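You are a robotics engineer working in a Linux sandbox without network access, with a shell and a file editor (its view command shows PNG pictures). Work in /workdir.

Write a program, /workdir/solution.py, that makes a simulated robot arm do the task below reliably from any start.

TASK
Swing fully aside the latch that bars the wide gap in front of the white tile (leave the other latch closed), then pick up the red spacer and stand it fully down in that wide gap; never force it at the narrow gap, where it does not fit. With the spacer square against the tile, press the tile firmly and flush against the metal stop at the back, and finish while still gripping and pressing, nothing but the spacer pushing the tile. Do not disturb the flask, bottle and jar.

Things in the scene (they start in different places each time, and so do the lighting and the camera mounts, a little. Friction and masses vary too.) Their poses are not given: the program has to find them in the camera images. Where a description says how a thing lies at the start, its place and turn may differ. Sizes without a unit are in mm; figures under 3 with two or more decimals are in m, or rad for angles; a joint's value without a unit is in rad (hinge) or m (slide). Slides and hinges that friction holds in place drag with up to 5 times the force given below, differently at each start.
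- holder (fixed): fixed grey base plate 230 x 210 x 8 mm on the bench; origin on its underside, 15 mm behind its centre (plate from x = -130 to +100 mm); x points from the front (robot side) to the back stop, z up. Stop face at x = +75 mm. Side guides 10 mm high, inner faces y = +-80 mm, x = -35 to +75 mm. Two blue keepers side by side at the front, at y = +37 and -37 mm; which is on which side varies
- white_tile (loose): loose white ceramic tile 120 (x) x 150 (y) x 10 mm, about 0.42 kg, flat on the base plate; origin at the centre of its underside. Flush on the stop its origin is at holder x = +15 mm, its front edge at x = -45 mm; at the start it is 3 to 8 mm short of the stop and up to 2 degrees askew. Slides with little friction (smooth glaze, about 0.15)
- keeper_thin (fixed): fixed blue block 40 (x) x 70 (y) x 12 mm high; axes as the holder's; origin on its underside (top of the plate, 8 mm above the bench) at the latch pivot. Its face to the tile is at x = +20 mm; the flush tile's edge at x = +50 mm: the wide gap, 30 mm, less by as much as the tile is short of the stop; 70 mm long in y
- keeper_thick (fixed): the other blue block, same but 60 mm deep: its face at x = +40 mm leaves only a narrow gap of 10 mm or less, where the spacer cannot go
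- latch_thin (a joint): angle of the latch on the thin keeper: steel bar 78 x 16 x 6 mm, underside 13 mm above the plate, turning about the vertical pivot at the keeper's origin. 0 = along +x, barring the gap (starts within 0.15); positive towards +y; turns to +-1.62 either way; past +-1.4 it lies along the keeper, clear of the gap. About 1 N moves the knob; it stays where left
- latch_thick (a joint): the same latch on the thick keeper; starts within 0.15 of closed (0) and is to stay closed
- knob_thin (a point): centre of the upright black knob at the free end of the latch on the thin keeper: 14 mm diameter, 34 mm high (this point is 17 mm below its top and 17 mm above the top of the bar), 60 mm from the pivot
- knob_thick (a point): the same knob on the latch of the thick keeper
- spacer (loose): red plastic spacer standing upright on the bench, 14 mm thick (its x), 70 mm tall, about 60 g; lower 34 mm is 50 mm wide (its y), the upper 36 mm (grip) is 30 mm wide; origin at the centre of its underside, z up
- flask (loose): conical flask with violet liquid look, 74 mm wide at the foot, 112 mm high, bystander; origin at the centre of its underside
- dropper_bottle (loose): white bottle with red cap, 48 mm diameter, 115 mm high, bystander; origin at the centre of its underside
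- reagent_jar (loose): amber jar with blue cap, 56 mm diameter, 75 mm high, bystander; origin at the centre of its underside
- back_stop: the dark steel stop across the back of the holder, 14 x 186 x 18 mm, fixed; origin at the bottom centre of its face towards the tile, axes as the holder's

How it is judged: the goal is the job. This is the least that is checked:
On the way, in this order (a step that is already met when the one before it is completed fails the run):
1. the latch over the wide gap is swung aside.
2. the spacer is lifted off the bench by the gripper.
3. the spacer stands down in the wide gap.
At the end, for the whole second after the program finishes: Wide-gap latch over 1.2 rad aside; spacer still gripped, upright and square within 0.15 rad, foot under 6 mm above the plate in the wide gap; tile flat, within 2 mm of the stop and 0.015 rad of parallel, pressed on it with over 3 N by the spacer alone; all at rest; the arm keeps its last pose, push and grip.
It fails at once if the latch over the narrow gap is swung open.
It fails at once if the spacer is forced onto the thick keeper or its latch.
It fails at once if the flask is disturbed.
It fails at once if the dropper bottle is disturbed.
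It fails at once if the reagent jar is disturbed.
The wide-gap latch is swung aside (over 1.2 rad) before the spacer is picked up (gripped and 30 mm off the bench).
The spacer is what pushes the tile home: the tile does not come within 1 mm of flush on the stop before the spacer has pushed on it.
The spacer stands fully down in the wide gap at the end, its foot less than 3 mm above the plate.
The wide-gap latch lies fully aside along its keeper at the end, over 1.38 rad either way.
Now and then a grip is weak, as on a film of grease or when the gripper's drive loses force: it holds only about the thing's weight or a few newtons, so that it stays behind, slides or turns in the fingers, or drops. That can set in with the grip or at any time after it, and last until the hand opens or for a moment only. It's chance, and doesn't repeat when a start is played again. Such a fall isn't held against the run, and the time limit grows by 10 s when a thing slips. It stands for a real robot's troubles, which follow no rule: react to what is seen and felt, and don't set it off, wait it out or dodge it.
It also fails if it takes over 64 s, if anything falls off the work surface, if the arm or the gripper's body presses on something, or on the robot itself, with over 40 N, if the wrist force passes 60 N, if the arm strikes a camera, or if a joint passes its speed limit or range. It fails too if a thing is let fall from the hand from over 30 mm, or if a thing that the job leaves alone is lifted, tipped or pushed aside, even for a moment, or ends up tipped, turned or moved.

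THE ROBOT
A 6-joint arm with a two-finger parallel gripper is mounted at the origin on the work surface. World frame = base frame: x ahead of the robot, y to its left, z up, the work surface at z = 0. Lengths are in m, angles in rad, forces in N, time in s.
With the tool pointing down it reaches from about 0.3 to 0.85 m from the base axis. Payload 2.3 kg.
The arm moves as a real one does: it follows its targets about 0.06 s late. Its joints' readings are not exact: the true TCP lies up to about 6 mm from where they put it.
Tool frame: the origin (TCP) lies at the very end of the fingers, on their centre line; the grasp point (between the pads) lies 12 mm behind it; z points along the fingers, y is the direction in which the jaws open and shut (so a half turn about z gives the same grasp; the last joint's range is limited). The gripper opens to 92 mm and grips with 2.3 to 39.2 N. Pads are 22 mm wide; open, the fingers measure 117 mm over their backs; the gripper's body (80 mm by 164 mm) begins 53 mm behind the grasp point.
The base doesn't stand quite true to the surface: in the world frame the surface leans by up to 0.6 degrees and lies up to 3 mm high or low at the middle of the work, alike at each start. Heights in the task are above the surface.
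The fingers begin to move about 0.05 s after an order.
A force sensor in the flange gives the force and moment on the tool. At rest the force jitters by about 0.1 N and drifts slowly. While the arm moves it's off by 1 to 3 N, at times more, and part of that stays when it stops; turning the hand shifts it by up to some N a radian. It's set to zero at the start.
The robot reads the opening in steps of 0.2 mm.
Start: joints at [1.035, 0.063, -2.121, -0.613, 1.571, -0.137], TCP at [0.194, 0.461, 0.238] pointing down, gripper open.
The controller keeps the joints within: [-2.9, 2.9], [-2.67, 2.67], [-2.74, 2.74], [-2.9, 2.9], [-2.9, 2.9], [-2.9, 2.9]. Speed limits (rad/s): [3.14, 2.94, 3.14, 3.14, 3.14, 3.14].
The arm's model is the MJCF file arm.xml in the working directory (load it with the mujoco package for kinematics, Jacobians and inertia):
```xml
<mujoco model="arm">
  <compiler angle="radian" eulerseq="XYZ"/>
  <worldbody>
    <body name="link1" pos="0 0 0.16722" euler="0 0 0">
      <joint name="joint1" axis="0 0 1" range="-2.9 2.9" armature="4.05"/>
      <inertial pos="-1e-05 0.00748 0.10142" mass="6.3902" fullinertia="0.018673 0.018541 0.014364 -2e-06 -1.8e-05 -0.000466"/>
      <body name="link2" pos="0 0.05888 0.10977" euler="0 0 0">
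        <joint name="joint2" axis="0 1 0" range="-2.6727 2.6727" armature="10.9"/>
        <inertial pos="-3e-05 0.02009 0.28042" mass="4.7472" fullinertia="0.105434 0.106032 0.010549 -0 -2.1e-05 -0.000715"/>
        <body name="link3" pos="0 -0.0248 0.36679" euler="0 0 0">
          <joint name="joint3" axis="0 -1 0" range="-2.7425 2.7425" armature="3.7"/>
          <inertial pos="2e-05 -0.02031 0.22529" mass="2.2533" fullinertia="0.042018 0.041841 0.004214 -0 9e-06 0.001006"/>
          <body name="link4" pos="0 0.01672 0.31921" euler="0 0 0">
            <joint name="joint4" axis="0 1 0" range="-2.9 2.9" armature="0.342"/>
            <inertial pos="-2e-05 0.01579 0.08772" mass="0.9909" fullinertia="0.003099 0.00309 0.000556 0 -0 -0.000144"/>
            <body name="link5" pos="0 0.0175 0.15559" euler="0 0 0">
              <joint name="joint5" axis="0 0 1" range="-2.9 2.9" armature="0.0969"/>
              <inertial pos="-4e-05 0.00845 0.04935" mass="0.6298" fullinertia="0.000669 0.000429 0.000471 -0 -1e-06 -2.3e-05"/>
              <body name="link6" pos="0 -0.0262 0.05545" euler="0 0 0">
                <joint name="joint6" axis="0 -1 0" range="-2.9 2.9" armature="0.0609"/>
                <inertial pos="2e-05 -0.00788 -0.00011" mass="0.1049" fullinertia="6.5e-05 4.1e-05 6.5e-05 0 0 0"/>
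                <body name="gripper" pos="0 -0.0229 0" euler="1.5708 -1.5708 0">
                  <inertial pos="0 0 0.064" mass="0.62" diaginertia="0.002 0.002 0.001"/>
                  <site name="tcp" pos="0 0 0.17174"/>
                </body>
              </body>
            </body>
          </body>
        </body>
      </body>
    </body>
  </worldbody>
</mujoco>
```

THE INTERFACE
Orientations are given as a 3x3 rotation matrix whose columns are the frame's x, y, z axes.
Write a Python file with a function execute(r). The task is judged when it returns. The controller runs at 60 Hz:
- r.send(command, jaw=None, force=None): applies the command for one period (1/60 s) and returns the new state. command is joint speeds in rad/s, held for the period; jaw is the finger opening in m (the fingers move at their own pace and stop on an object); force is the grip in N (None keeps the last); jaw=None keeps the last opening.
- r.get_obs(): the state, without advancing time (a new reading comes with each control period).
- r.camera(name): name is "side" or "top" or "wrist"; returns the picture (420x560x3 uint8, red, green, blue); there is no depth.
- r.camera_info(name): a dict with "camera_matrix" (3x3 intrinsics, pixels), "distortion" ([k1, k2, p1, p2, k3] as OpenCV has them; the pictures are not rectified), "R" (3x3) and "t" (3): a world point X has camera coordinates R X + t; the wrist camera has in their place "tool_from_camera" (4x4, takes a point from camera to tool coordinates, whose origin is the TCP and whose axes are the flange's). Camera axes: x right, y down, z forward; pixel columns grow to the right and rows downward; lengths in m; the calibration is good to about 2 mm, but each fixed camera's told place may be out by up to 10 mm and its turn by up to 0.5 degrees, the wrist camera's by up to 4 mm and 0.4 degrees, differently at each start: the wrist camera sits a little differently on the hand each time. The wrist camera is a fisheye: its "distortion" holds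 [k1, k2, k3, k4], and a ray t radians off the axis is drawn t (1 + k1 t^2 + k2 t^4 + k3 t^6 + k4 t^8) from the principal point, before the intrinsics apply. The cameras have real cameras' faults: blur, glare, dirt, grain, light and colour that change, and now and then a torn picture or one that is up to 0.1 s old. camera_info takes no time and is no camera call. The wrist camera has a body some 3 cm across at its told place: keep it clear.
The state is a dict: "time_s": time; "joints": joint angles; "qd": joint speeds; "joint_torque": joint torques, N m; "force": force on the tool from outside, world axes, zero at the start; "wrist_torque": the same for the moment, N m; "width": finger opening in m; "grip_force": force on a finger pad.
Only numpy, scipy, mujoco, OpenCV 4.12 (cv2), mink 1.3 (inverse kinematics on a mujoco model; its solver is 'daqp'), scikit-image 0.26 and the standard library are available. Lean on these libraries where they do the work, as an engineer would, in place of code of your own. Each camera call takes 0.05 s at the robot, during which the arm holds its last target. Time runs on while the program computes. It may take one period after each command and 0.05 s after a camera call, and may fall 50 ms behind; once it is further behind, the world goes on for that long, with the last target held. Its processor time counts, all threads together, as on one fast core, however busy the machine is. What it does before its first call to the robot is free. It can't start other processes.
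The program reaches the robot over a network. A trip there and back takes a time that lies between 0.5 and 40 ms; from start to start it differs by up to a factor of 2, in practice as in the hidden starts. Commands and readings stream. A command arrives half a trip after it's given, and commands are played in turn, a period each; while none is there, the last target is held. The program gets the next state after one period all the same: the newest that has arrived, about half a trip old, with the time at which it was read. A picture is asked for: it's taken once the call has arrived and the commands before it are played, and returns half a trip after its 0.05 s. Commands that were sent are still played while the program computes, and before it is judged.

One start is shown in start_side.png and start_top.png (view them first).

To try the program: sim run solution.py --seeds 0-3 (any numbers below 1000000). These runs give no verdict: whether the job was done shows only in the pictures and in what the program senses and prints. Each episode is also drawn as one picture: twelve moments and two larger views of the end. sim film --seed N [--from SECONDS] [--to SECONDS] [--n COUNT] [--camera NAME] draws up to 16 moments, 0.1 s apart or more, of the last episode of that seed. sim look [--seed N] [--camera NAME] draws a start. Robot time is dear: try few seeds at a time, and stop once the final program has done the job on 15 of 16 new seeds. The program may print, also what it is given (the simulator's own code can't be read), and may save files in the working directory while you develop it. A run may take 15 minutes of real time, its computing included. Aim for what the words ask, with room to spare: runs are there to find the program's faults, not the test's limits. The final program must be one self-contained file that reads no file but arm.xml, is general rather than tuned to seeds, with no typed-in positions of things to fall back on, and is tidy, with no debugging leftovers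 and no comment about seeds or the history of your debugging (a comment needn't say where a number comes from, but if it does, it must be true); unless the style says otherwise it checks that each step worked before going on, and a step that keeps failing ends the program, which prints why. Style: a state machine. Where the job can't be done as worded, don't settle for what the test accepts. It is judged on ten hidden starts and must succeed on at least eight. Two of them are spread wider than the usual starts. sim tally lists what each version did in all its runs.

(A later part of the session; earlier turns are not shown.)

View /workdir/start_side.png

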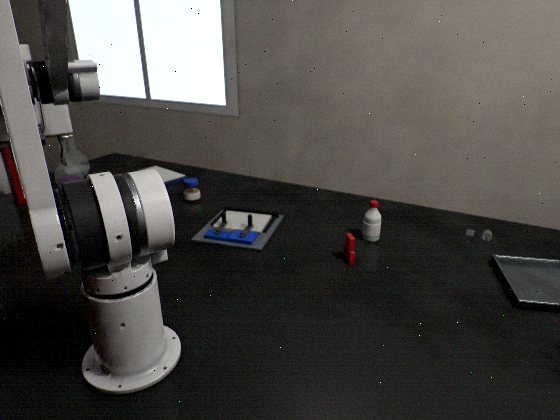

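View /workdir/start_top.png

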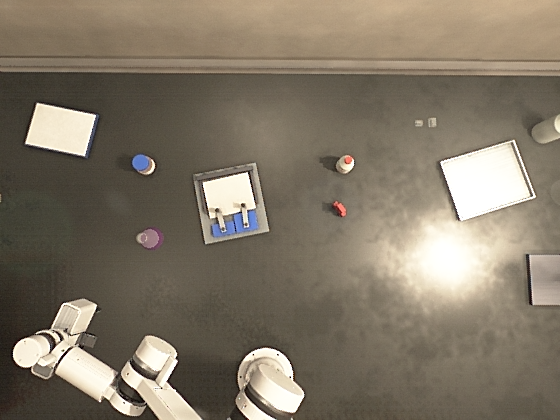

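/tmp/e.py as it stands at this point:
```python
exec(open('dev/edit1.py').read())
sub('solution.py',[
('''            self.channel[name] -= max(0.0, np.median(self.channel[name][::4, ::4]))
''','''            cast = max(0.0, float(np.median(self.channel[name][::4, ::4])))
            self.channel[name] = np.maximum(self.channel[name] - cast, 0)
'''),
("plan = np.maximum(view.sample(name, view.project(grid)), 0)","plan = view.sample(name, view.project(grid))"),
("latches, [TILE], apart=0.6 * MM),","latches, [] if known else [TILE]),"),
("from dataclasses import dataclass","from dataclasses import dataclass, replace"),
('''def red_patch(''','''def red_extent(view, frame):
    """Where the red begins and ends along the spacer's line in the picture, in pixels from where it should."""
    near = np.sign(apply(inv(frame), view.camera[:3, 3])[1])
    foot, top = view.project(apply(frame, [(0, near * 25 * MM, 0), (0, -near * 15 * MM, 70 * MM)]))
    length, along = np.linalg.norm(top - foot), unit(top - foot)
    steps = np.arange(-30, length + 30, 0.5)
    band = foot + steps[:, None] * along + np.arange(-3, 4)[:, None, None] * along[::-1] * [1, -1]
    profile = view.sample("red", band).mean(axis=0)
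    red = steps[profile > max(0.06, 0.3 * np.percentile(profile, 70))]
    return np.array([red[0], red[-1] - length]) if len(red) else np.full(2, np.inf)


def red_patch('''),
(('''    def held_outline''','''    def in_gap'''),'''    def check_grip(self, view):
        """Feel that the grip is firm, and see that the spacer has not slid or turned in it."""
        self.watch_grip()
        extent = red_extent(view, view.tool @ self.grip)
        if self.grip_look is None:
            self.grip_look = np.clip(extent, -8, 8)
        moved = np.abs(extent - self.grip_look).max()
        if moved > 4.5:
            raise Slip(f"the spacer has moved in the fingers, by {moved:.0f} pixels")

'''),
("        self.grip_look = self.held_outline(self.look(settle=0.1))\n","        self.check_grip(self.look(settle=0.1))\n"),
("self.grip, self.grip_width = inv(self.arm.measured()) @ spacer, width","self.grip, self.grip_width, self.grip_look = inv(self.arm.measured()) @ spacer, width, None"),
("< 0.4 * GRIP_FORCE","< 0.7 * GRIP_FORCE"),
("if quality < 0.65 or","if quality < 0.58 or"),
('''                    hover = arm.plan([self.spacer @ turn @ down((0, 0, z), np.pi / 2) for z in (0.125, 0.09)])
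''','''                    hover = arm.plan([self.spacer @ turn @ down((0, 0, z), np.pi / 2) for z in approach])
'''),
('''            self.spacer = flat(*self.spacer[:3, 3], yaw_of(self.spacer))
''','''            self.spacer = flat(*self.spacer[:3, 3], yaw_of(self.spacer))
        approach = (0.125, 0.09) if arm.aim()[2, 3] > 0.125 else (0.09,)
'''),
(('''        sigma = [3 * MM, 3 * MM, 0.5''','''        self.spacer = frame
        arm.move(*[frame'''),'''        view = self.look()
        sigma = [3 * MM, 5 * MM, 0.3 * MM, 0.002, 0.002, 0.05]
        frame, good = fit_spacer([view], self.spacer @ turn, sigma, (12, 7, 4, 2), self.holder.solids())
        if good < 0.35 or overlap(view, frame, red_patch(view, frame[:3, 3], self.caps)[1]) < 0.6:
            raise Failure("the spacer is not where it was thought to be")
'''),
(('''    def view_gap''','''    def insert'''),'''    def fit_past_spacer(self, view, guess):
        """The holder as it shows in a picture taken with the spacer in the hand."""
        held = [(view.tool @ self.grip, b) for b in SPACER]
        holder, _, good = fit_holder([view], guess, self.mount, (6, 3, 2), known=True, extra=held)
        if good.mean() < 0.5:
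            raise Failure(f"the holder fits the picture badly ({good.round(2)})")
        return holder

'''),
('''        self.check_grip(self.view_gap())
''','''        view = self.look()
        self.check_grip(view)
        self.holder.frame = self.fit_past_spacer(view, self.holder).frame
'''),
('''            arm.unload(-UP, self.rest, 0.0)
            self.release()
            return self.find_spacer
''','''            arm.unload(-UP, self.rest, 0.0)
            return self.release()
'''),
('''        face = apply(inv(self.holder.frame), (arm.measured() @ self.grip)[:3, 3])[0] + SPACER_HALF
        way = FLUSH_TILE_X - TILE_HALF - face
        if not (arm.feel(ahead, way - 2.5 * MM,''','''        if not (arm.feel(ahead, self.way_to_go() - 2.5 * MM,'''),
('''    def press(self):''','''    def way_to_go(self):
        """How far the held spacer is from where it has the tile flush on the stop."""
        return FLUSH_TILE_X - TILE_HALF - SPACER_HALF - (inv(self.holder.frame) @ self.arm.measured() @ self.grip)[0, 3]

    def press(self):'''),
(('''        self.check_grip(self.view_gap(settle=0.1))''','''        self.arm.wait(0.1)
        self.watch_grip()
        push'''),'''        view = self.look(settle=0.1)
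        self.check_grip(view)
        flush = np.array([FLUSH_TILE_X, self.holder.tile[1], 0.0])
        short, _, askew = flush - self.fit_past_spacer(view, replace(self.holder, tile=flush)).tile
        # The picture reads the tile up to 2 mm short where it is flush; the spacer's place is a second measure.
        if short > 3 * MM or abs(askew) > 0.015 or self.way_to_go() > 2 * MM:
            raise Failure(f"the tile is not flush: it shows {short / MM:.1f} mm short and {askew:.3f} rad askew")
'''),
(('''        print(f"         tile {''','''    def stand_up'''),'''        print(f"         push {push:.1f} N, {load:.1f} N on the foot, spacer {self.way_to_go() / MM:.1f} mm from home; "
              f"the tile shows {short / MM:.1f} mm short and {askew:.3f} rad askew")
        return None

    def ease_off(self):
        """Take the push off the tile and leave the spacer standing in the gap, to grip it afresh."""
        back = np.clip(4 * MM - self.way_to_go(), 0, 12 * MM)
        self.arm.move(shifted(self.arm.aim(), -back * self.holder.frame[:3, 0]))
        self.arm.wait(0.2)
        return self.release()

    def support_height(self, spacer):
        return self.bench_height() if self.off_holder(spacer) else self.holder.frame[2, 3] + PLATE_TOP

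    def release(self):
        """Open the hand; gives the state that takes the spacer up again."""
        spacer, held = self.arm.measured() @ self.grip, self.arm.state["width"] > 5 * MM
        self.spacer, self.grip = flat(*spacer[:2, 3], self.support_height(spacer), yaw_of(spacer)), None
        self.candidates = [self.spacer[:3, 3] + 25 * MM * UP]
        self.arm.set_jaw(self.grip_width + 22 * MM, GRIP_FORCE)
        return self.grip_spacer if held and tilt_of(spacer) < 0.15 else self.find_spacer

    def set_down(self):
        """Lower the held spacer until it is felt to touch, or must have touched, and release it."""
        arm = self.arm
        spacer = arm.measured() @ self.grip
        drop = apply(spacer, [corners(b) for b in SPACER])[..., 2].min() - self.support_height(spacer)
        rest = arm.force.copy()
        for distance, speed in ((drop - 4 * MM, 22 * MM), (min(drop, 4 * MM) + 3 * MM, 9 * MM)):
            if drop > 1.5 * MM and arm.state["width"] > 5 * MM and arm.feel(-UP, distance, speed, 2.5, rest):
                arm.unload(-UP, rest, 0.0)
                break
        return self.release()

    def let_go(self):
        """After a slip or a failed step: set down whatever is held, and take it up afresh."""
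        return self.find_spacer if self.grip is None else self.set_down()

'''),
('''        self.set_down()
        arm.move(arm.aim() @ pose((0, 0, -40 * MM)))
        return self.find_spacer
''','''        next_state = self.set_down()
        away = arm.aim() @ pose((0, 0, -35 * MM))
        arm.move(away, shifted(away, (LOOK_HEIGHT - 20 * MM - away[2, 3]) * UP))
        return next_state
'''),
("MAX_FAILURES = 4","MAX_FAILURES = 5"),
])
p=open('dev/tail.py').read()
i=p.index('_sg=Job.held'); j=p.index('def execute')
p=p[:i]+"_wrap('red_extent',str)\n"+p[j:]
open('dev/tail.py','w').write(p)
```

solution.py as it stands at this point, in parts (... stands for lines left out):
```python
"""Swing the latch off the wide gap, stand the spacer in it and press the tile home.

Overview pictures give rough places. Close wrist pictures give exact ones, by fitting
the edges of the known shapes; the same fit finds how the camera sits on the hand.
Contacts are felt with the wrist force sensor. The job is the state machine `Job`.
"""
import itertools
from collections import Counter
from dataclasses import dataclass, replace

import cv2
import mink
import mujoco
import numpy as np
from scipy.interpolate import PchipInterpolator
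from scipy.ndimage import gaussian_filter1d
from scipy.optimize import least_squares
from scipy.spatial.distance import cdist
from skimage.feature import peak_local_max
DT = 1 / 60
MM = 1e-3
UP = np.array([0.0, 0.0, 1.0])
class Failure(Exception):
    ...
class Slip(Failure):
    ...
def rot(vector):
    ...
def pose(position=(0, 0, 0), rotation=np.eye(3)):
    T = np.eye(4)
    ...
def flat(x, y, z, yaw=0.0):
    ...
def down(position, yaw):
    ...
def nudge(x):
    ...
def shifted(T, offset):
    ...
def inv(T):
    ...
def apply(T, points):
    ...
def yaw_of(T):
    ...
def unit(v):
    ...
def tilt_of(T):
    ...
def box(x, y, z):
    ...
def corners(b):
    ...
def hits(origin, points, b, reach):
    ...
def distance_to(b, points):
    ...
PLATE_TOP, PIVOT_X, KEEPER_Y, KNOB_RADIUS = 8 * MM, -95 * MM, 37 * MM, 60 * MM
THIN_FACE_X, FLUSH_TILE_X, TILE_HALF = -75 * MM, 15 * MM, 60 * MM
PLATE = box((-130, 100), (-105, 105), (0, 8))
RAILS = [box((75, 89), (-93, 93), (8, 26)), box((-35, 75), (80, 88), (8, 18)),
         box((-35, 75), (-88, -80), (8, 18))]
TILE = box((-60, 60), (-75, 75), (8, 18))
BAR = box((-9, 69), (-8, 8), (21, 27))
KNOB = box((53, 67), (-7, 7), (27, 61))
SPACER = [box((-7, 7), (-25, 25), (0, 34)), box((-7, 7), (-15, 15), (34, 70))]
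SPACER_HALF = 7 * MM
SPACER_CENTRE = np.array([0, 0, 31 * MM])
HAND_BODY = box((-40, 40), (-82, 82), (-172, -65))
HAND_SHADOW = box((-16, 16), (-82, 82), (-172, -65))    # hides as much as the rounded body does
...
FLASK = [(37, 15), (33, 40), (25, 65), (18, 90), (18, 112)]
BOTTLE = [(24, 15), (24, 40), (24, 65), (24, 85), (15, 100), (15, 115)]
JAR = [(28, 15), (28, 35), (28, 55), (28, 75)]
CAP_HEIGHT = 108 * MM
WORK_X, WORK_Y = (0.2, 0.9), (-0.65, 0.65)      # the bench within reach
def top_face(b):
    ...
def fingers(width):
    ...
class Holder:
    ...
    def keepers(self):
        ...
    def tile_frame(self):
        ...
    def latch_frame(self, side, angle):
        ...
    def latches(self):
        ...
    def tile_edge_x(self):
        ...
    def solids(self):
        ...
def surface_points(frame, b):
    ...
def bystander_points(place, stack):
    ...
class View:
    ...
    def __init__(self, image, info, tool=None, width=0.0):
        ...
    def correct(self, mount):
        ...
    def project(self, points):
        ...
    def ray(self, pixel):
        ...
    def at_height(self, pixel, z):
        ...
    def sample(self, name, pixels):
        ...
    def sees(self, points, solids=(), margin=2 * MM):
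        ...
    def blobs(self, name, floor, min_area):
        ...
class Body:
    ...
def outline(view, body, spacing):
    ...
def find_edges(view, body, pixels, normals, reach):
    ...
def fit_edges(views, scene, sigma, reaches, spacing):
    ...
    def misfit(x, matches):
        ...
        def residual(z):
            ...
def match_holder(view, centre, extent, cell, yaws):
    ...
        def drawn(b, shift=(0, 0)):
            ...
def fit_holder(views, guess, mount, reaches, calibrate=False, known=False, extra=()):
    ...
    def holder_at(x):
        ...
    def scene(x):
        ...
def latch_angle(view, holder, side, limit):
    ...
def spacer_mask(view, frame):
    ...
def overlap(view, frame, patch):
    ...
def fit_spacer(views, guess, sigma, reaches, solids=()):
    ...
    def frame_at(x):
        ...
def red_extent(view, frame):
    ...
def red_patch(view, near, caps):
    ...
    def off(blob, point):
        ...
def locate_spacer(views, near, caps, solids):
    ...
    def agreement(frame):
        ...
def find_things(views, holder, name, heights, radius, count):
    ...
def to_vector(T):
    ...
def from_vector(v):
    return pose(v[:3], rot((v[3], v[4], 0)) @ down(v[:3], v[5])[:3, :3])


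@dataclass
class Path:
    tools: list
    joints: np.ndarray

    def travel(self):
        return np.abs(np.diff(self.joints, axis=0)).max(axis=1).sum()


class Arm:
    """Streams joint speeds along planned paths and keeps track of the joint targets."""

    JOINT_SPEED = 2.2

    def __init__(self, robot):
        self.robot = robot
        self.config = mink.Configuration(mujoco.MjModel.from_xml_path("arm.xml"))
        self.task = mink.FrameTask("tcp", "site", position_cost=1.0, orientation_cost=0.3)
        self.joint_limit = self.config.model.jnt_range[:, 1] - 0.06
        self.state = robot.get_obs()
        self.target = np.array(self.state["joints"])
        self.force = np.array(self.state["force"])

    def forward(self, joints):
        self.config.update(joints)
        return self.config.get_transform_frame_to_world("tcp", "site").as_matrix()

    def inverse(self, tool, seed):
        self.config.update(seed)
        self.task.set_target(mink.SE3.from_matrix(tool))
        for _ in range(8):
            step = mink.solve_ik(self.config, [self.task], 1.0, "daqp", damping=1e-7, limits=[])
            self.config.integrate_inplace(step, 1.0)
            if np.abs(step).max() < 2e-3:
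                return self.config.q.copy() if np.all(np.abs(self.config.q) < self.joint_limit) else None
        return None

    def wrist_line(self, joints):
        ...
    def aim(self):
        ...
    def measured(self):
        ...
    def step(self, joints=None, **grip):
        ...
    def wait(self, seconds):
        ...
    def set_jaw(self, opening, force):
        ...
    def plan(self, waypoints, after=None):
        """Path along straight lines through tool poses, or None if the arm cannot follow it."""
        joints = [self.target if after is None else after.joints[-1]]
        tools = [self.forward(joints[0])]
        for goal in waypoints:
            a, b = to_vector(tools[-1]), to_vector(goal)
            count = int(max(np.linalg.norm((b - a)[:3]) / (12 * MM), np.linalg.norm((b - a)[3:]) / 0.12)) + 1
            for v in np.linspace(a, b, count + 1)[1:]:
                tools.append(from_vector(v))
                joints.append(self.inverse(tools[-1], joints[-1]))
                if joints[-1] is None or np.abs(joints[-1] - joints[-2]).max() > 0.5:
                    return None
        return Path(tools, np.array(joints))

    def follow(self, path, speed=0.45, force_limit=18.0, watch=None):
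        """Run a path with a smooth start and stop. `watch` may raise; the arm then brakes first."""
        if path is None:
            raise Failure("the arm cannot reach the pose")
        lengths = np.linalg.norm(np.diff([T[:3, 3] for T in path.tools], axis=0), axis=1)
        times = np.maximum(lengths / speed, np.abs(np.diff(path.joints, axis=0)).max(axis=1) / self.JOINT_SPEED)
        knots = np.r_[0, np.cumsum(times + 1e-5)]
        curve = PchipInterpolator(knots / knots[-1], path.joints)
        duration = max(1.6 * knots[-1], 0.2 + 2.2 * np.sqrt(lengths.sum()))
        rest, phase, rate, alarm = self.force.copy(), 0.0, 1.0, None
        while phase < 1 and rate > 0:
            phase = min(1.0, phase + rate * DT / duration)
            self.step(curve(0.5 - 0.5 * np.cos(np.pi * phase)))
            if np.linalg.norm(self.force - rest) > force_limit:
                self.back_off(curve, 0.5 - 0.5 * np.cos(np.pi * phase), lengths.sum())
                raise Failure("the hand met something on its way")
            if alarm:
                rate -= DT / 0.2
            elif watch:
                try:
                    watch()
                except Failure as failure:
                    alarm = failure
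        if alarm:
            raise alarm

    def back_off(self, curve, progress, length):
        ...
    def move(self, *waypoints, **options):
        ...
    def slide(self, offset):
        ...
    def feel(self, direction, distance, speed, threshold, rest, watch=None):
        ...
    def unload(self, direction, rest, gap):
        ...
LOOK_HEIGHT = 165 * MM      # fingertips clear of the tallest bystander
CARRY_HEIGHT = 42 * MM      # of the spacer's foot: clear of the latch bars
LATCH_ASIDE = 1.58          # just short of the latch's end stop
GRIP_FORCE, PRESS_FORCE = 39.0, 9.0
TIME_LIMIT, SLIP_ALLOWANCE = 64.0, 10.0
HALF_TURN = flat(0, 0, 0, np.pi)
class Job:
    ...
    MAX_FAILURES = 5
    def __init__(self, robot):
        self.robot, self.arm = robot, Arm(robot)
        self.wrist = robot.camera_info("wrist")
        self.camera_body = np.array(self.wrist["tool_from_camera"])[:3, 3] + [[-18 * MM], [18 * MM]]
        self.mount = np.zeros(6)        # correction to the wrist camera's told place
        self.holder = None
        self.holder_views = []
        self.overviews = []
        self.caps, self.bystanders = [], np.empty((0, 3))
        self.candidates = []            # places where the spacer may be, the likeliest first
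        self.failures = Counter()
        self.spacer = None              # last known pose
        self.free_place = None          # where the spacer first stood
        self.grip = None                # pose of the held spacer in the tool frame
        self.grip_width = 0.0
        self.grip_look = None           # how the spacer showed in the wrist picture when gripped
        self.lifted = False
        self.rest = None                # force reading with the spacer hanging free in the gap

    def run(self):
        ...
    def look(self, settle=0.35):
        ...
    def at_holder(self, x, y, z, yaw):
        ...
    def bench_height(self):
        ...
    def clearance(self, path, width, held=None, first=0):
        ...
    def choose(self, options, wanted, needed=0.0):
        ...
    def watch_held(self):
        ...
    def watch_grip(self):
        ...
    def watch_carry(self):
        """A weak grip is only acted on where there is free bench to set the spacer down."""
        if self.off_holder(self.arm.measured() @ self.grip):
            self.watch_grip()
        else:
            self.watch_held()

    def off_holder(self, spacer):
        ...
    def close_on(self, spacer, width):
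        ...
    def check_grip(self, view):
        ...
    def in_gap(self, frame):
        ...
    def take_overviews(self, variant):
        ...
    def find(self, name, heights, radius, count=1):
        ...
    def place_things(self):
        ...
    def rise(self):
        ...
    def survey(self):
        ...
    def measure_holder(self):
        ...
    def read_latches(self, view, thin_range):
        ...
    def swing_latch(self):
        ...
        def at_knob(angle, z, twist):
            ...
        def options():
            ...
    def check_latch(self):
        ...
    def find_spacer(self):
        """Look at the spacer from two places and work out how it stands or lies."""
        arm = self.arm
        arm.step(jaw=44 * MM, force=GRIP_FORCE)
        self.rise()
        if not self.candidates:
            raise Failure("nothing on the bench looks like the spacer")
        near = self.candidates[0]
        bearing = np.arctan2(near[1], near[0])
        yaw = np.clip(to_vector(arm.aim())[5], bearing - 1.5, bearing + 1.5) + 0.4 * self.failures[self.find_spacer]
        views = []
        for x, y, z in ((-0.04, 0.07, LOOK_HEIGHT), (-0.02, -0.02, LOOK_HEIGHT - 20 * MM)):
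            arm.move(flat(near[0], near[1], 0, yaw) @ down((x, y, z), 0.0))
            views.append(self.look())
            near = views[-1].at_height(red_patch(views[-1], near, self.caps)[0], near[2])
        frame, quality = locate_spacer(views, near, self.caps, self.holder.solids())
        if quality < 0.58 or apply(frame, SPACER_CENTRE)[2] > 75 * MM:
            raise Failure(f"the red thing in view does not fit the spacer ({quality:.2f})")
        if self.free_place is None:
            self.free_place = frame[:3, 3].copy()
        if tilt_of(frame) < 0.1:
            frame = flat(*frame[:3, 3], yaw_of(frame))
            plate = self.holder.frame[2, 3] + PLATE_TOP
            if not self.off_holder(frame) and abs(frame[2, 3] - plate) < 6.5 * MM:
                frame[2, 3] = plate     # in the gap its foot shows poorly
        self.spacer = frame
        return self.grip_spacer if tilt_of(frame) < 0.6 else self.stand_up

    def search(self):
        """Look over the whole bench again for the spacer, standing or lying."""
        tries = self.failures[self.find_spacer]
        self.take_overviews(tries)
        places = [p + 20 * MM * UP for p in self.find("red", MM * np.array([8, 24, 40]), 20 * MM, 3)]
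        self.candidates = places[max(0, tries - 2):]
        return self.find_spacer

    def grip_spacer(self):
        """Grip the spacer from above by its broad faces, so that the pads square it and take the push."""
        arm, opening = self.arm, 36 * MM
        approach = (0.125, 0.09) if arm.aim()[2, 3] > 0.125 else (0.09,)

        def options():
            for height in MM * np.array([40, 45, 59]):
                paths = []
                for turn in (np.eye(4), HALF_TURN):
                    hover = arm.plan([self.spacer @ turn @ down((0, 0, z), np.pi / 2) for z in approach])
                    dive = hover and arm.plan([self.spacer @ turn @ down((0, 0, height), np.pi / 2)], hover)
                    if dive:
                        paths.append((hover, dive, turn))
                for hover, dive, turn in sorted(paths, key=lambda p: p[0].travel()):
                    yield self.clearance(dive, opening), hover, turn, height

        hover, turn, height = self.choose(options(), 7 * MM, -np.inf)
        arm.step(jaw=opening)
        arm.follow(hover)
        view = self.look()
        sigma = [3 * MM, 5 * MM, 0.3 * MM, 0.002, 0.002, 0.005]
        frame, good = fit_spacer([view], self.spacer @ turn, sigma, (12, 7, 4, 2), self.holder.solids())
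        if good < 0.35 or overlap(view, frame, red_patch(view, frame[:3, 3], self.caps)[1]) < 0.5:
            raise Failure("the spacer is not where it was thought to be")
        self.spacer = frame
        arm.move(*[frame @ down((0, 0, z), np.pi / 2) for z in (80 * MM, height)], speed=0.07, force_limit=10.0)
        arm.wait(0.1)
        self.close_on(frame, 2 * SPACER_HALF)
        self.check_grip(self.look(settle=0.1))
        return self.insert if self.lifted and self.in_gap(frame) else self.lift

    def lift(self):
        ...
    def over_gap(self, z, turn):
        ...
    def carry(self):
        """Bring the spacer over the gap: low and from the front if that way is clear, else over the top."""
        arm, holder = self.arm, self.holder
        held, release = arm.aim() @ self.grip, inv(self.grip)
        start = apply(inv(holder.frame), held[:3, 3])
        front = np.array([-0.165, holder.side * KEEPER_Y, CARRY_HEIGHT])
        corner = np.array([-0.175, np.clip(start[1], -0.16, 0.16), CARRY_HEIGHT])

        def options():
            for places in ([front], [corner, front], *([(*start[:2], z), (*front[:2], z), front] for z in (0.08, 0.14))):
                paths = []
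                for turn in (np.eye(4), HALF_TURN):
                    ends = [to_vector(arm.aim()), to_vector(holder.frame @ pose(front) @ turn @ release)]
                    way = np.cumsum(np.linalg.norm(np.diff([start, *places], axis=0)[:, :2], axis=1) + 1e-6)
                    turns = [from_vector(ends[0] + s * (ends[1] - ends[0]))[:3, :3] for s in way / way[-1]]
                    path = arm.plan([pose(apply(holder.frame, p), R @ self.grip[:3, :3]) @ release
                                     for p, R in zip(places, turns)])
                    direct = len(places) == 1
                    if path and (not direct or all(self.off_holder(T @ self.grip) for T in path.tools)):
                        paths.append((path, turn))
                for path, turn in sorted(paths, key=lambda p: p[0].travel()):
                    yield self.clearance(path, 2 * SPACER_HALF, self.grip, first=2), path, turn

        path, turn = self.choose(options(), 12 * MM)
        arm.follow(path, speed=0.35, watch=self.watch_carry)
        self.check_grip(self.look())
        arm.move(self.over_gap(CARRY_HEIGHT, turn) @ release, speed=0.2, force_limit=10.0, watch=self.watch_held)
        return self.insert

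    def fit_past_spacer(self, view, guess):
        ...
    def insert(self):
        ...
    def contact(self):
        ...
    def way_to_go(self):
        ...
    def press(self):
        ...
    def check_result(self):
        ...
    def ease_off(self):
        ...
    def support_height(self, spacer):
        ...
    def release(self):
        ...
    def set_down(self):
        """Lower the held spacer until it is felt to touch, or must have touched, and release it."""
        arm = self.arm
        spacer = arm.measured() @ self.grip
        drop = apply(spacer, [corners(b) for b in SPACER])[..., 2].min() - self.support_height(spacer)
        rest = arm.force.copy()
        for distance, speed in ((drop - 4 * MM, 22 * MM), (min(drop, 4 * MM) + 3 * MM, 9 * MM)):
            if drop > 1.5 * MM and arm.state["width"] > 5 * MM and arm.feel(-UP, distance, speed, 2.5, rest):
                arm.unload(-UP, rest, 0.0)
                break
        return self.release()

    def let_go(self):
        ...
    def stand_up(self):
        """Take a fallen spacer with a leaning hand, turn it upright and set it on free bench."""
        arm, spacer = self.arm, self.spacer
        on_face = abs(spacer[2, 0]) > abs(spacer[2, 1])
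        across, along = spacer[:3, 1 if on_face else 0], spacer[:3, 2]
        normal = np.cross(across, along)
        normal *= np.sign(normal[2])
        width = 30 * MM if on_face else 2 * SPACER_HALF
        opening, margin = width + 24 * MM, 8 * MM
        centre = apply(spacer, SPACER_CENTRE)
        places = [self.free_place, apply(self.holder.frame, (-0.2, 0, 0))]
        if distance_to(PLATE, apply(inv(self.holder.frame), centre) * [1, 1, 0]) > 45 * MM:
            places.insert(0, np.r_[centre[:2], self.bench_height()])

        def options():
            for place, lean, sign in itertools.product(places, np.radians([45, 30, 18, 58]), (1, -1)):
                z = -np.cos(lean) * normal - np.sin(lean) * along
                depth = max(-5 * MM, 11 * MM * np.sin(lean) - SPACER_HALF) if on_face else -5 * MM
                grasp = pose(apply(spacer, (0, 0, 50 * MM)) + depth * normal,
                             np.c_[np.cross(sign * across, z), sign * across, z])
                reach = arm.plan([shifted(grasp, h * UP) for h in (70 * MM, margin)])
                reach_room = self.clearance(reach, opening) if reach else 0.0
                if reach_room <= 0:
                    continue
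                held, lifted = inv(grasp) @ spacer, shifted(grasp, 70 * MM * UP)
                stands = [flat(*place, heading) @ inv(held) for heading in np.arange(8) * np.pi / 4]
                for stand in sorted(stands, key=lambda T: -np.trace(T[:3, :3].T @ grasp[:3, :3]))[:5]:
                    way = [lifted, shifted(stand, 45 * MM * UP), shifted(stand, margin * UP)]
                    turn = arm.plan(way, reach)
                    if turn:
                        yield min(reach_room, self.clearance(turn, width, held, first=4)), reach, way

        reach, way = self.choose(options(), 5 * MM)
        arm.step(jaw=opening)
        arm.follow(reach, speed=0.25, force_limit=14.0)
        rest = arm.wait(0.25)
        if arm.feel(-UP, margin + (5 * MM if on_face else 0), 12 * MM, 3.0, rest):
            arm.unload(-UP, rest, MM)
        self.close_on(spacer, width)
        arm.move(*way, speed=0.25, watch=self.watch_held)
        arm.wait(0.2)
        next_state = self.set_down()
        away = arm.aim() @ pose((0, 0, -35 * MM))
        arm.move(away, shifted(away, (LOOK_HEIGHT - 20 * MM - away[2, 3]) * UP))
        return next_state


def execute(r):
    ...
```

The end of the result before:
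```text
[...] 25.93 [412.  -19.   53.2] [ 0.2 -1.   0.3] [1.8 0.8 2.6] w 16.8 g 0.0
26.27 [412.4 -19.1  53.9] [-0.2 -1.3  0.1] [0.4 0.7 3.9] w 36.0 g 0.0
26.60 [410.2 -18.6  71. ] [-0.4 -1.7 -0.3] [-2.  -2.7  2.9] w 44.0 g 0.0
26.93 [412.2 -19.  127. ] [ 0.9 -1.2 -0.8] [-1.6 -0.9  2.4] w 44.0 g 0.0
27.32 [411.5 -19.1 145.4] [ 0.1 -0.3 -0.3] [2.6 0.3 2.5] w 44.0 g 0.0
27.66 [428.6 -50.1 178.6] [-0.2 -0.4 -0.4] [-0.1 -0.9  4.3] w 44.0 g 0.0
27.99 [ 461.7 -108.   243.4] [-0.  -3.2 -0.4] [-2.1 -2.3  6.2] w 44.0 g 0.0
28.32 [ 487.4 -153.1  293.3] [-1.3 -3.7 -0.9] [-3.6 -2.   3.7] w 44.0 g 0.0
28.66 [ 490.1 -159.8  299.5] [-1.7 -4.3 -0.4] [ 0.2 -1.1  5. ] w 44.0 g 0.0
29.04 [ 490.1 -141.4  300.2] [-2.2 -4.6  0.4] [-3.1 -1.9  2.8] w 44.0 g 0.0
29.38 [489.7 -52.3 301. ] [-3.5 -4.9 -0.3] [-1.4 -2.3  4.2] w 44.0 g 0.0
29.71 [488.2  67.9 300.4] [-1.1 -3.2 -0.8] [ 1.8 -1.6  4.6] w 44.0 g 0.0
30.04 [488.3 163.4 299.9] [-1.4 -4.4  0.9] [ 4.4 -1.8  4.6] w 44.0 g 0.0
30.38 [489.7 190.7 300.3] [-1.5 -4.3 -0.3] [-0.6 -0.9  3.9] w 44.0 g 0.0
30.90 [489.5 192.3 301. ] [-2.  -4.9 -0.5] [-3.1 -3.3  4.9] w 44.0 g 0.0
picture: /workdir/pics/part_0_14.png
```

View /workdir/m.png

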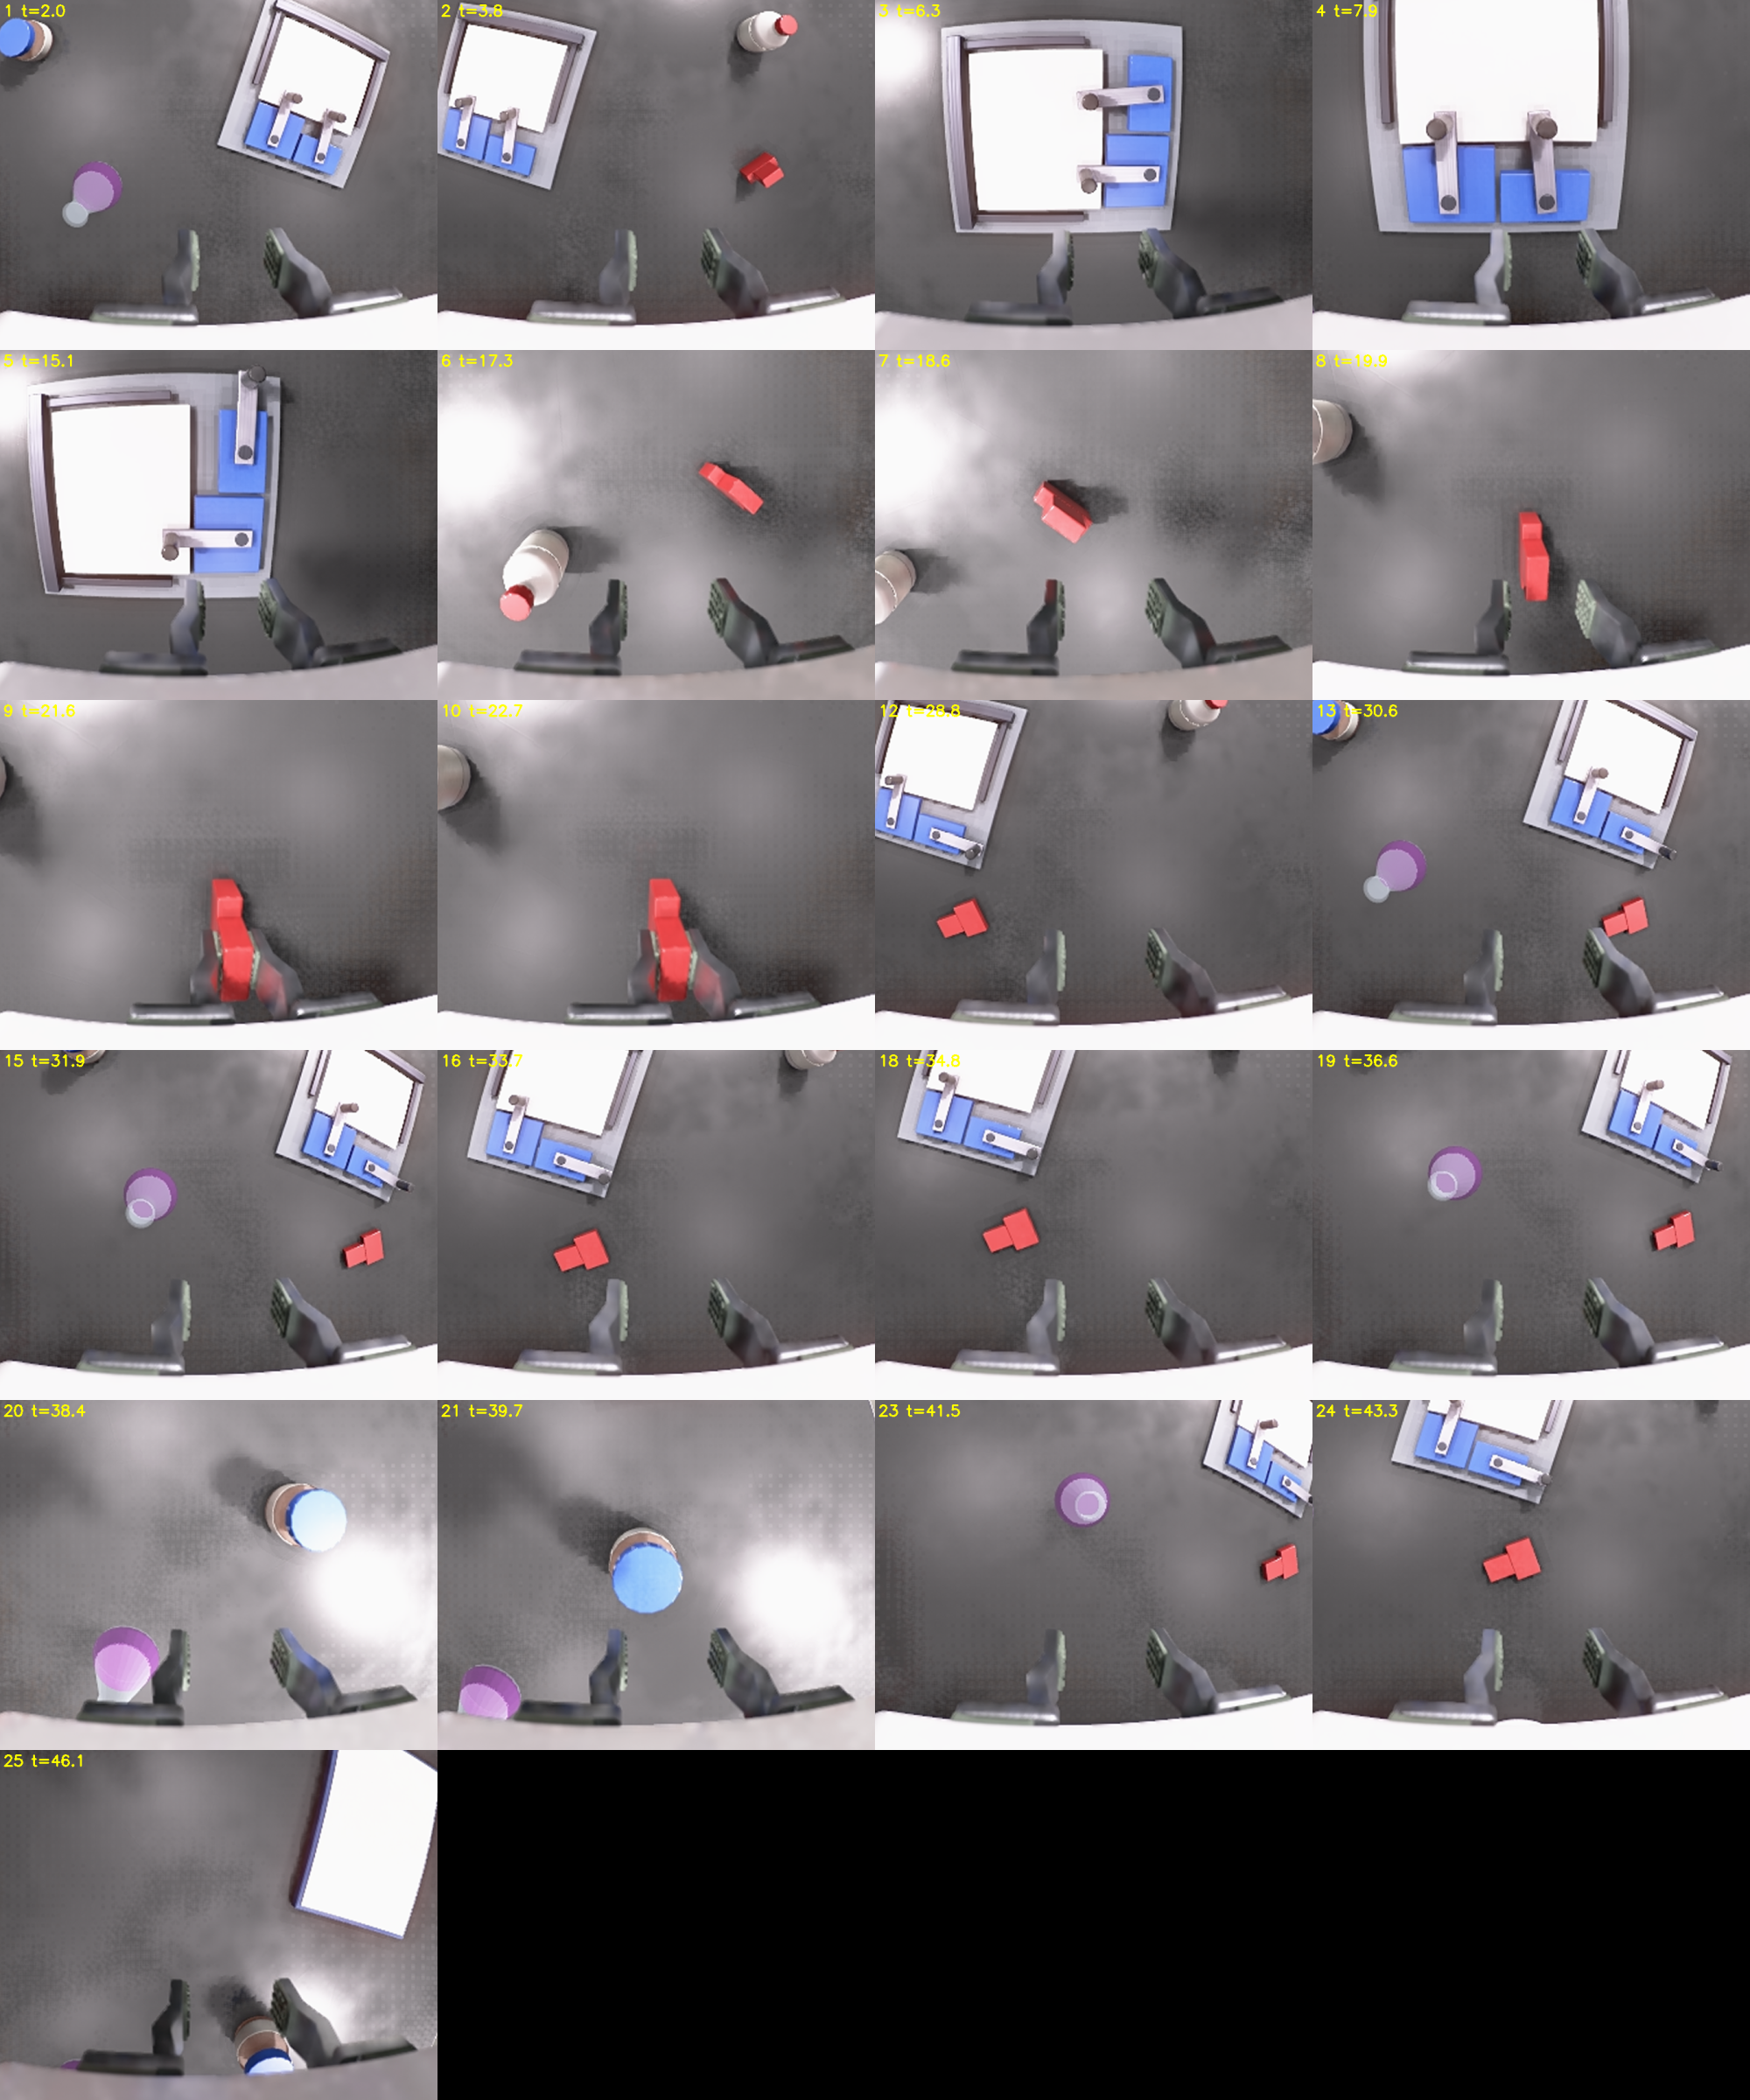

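```bash
cd /workdir; python - <<'E'
exec(open('dev/edit1.py').read())
sub('solution.py',[
("    JOINT_SPEED = 2.2\n","    JOINT_SPEED = np.array([1.2, 1.0, 1.2, 1.5, 1.7, 2.2])\n    INNER_REACH = 0.39      # with the tool down, the elbow's range ends a little nearer than this\n"),
("np.abs(np.diff(path.joints, axis=0)).max(axis=1) / self.JOINT_SPEED)","(np.abs(np.diff(path.joints, axis=0)) / self.JOINT_SPEED).max(axis=1))"),
("jnt_range[:, 1] - 0.06","jnt_range[:, 1] - 0.035"),
('''            for v in np.linspace(a, b, count + 1)[1:]:
''','''            inner = min(np.hypot(*a[:2]), np.hypot(*b[:2]), self.INNER_REACH)
            for v in np.linspace(a, b, count + 1)[1:]:
                v[:2] *= max(1.0, inner / np.hypot(*v[:2]))
'''),
('''        if self.off_holder(self.arm.measured() @ self.grip):
            self.watch_grip()''','''        spacer = self.arm.measured() @ self.grip
        room = np.linalg.norm((self.bystanders - spacer[:3, 3])[:, :2], axis=1).min(initial=1.0)
        if self.off_holder(spacer) and room > 0.12:
            self.watch_grip()'''),
('''        views = []
        for x, y, z in ((-0.04, 0.07, LOOK_HEIGHT), (-0.02, -0.02, LOOK_HEIGHT - 20 * MM)):
            arm.move(flat(near[0], near[1], 0, yaw) @ down((x, y, z), 0.0))''','''        views = []
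        for x, y, z in ((-0.04, 0.07, LOOK_HEIGHT), (-0.02, -0.02, LOOK_HEIGHT - 20 * MM)):
            over = unit(near[:2]) * np.clip(np.hypot(*near[:2]), arm.INNER_REACH + 0.07, 0.76)
            arm.move(flat(*over, 0, yaw) @ down((x, y, z), 0.0))'''),
('''        approach = (0.125, 0.09) if arm.aim()[2, 3] > 0.125 else (0.09,)
''',''),
('''                    hover = arm.plan([self.spacer @ turn @ down((0, 0, z), np.pi / 2) for z in approach])
''','''                    hover = arm.plan([self.spacer @ turn @ down((0, 0, hover_height), np.pi / 2)])
'''),
('''        arm, opening = self.arm, 36 * MM
''','''        arm, opening = self.arm, 36 * MM
        hover_height = 0.125 if arm.aim()[2, 3] > 0.125 else 0.09      # stays above the bystanders on its way
'''),
("        arm.move(*[frame @ down((0, 0, z), np.pi / 2) for z in (80 * MM, height)], speed=0.07, force_limit=10.0)","        arm.move(*[frame @ down((0, 0, z), np.pi / 2) for z in (85 * MM, height)], speed=0.09, force_limit=10.0)"),
(('''        front = np.array([-0.165''','''        arm.follow(path, speed=0.35'''),'''        gap = apply(inv(holder.frame), self.over_gap(CARRY_HEIGHT, np.eye(4))[:3, 3])

        def routes():
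            for x in (-0.165, -0.15):
                front = np.r_[x, gap[1:]]
                yield [front]
                yield [(x, np.clip(start[1], -0.16, 0.16), CARRY_HEIGHT), front]
            for z in (0.08, 0.14):
                yield [(*start[:2], z), (*gap[:2], z), gap]

        def options():
            for places in routes():
                paths = []
                for turn in (np.eye(4), HALF_TURN):
                    ends = [to_vector(arm.aim()), to_vector(self.over_gap(CARRY_HEIGHT, turn) @ release)]
                    way = np.cumsum(np.linalg.norm(np.diff([start, *places], axis=0)[:, :2], axis=1) + 1e-6)
                    turns = [from_vector(ends[0] + s * (ends[1] - ends[0]))[:3, :3] for s in way / way[-1]]
                    path = arm.plan([pose(apply(holder.frame, p), R @ self.grip[:3, :3]) @ release
                                     for p, R in zip(places, turns)])
                    direct = len(places) == 1
                    if path and (not direct or all(self.off_holder(T @ self.grip) for T in path.tools)):
                        paths.append((path, turn))
                for path, turn in sorted(paths, key=lambda p: p[0].travel()):
                    yield self.clearance(path, 2 * SPACER_HALF, self.grip, first=2), path, turn

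        path, turn = self.choose(options(), 12 * MM)
'''),
('''        for distance, speed in ((drop - 4 * MM, 22 * MM), (min(drop, 4 * MM) + 3 * MM, 9 * MM)):
            if drop > 1.5 * MM and arm.state["width"] > 5 * MM and arm.feel(-UP, distance, speed, 2.5, rest):
                arm.unload(-UP, rest, 0.0)
                break
''','''        with contextlib.suppress(Slip):
            for distance, speed in ((drop - 4 * MM, 22 * MM), (min(drop, 4 * MM) + 3 * MM, 9 * MM)):
                if drop > 1.5 * MM and arm.feel(-UP, distance, speed, 2.5, rest, self.watch_held):
                    arm.unload(-UP, rest, 0.0)
                    break
'''),
("import itertools\n","import contextlib\nimport itertools\n"),
('''        """Take a fallen spacer with a leaning hand, turn it upright and set it on free bench."""''','''        """Take a fallen spacer with a leaning hand, turn it upright and set it on free bench.

        If it lies so that the hand cannot lean over its top end, it is first laid the other way round.
        """'''),
(('''        places = [self.free_place''','''        rest = arm.wait(0.25)'''),'''        places = [self.free_place, unit(self.free_place * [1, 1, 0]) * 0.47 + self.bench_height() * UP]
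        if distance_to(PLATE, apply(inv(self.holder.frame), centre) * [1, 1, 0]) > 45 * MM:
            places.insert(0, np.r_[centre[:2], self.bench_height()])
        upright = [flat(*place, heading) for place in places for heading in np.arange(8) * np.pi / 4]
        on_origin = shifted(spacer, -np.r_[centre[:2], apply(spacer, [corners(b) for b in SPACER])[..., 2].min()])
        relaid = [flat(*p, np.arctan2(p[1], p[0]) - np.arctan2(along[1], along[0])) @ on_origin for p in places[-2:]]

        def options():
            for lean, sign in itertools.product(np.radians([45, 30, 18, 58, 0, -25]), (1, -1)):
                z = -np.cos(lean) * normal - np.sin(lean) * along
                depth = 11 * MM * abs(np.sin(lean)) - SPACER_HALF if on_face else -5 * MM
                grasp = pose(apply(spacer, (0, 0, 50 * MM)) + depth * normal,
                             np.c_[np.cross(sign * across, z), sign * across, z])
                way_in = [shifted(grasp, h * UP) for h in (80 * MM, margin)]
                reach = arm.plan(way_in)
                reach_room = self.clearance(reach, opening) if reach else 0.0
                if reach_room <= 0:
                    continue
                held = inv(grasp) @ spacer
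                goals = [goal @ inv(held) for goal in (upright if lean > 0 else relaid)]
                goals = [T for T in goals if arm.inverse(T, reach.joints[-1], tries=25) is not None]
                goals.sort(key=lambda T: 6 * np.linalg.norm((T - grasp)[:3, 3]) - np.trace(T[:3, :3].T @ grasp[:3, :3]))
                for goal in goals[:6]:
                    way_out = [way_in[0], shifted(goal, 45 * MM * UP), shifted(goal, margin * UP)]
                    turn = arm.plan(way_out, reach)
                    if turn:
                        yield min(reach_room, self.clearance(turn, width, held, first=4)), way_in, way_out

        way_in, way_out = self.choose(options(), 5 * MM)
        arm.step(jaw=opening)
        arm.move(way_in[0])
        arm.move(way_in[1], speed=0.15, force_limit=12.0)
'''),
('''        arm.move(*way, speed=0.25, watch=self.watch_held)
''','''        for tool in way_out:
            arm.move(tool, speed=0.3, watch=self.watch_held)
'''),
("    def inverse(self, tool, seed):\n","    def inverse(self, tool, seed, tries=8):\n"),
('''        for _ in range(8):
            step = mink.solve_ik(self.config, [self.task], 1.0, "daqp", damping=1e-7, limits=[])
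            self.config.integrate_inplace(step, 1.0)
''','''        for _ in range(tries):
            step = mink.solve_ik(self.config, [self.task], 1.0, "daqp", damping=1e-7, limits=[])
            self.config.integrate_inplace(step / max(1.0, np.abs(step).max() / 0.5), 1.0)
'''),
])
E
cat > dev/plantest.py <<'E'
import pickle,glob,time,sys
exec(open('solution.py').read()); np.set_printoptions(precision=2,suppress=True,linewidth=200)
I=pickle.load(open(glob.glob('data/r_*')[0],'rb'))['info']
class Fake:
    def __init__(s): s.q=np.array([1.035,0.063,-2.121,-0.613,1.571,-0.137]); s.t=0; s.w=.014; s.vmax=0
    def camera_info(s,n): return I[n]
    def get_obs(s): return dict(time_s=s.t,joints=s.q.copy(),force=np.zeros(3),width=s.w,grip_force=39)
    def send(s,v,**k): s.q=s.q+v/60; s.t+=1/60; s.vmax=max(s.vmax,np.abs(v).max()); return s.get_obs()
rng=np.random.default_rng(int(sys.argv[2])); res=Counter()
def setup():
    r=Fake(); j=Job(r); j.holder=Holder(flat(rng.uniform(.48,.70),rng.uniform(-.1,.25),0,rng.uniform(-.55,.55)),rng.choice([-1,1]),np.array([.01,0,0])); j.holder.thin_angle=1.6*j.holder.side
    def free(f,d,others=()):
        while 1:
            p=np.array(f())
            if distance_to(PLATE,apply(inv(j.holder.frame),p))>d and all(np.linalg.norm(p-o)>.07 for o in others) and np.linalg.norm(p)>.4: return p
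    b=free(lambda:(rng.uniform(.6,.75),rng.uniform(-.4,-.2),0),.05); f=free(lambda:(rng.uniform(.3,.5),rng.uniform(.28,.42),0),.06)
    j.bystanders=np.vstack([bystander_points(b,BOTTLE),bystander_points(f,FLASK)])
    j.free_place=free(lambda:(rng.uniform(.28,.62),rng.uniform(-.45,-.15),0),.04,[b]); j.check_grip=lambda v:None; j.look=lambda settle=0:None
    seen=[]; ch=j.choose
    def choose(o,*a):
        def g():
            for x in o: seen.append(x[0]); yield x
        t=time.process_time()
        try: return ch(g(),*a)
        finally: j.cpu=time.process_time()-t
    j.choose=choose
    return r,j,seen
for n in range(100):
    r,j,seen=setup()
    try:
        if sys.argv[1]=='carry':
            S=flat(*j.free_place,rng.uniform(-3,3)); j.arm.move(down((*j.free_place[:2],.15),0)); g=down((0,0,.04),np.pi/2)
            P=[p for p in (j.arm.plan([shifted(S@t@g,.042*UP)]) for t in (np.eye(4),HALF_TURN)) if p]; j.arm.follow(min(P,key=Path.travel))
            j.grip=inv(g); j.grip_width=.014; t=r.t; n0=len(seen); j.carry(); out='ok'
        else:
            u=rng.uniform(); p=(1-u)*j.free_place+u*apply(j.holder.frame,(-.17,0,0))+np.r_[rng.normal(0,.02,2),0]
            if distance_to(PLATE,apply(inv(j.holder.frame),p))<.04: continue
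            j.spacer=pose(p+.007*UP,rot((0,0,rng.uniform(-3.14,3.14)))@rot((0,np.pi/2,0)))@pose(-SPACER_CENTRE)
            j.arm.move(down((*(unit(p)*max(.44,np.linalg.norm(p)))[:2],.145),rng.uniform(-1.5,1))); r.w=.03; t=r.t; out=j.stand_up().__name__
    except Failure as e: out=str(e); t=r.t
    res[out]+=1
    if out not in('ok','grip_spacer') or j.cpu>.6 or max(seen)<.012 and sys.argv[1]=='carry' or r.vmax>2.5: print(out,j.holder.frame[:2,3],j.free_place[:2],'' if sys.argv[1]=='carry' else (round(np.linalg.norm(p),2),j.spacer[:2,2]),np.array(seen)[-6:]*1e3,round(j.cpu,2),round(r.t-t,1),round(r.vmax,2))
print(res)
E
OMP_NUM_THREADS=1 python dev/plantest.py carry 0 & OMP_NUM_THREADS=1 python dev/plantest.py stand 0 > /tmp/s.txt; wait; cat /tmp/s.txt
```

```text
Counter({'ok': 100})
no clear way for the hand [0.49 0.16] [ 0.51 -0.26] (np.float64(0.4), array([-0.99,  0.12])) [] 0.04 0.0 1.11
find_spacer [ 0.68 -0.08] [ 0.45 -0.32] (np.float64(0.56), array([0., 0.])) [  0.65 -99.67   0.55   0.55   2.96   2.96] 0.87 9.8 2.16
no clear way for the hand [0.53 0.1 ] [ 0.31 -0.38] (np.float64(0.36), array([-0.89,  0.46])) [] 0.04 0.0 1.12
find_spacer [0.52 0.23] [ 0.31 -0.32] (np.float64(0.34), array([0., 0.])) [54.65] 0.06 9.7 2.13
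the arm cannot reach the pose [0.6  0.23] [ 0.5  -0.21] (np.float64(0.45), array([0., 0.])) [7.5] 0.04 0.0 1.47
the arm cannot reach the pose [ 0.53 -0.07] [ 0.42 -0.36] (np.float64(0.46), array([0., 0.])) [18.77] 0.04 0.0 2.16
the arm cannot reach the pose [0.62 0.14] [ 0.47 -0.27] (np.float64(0.46), array([-1.  ,  0.09])) [ 0.   37.68] 0.05 0.0 1.48
the arm cannot reach the pose [ 0.67 -0.07] [ 0.49 -0.3 ] (np.float64(0.55), array([0., 0.])) [ 0.    4.1  37.68] 0.09 0.0 1.47
the arm cannot reach the pose [0.65 0.08] [ 0.54 -0.27] (np.float64(0.57), array([ 0., -0.])) [29.09] 0.07 0.0 1.47
find_spacer [0.59 0.04] [ 0.62 -0.33] (np.float64(0.65), array([0., 0.])) [ 0.   10.57] 0.15 8.6 1.09
the arm cannot reach the pose [0.69 0.02] [ 0.52 -0.34] (np.float64(0.6), array([ 0., -0.])) [5.97] 0.06 0.0 1.47
find_spacer [ 0.58 -0.06] [ 0.57 -0.37] (np.float64(0.41), array([0., 0.])) [40.2] 0.06 10.3 2.16
the arm cannot reach the pose [0.56 0.21] [ 0.3  -0.38] (np.float64(0.43), array([ 0., -0.])) [33.46] 0.04 0.0 2.16
Counter({'grip_spacer': 69, 'the arm cannot reach the pose': 7, 'find_spacer': 4, 'no clear way for the hand': 2})
```

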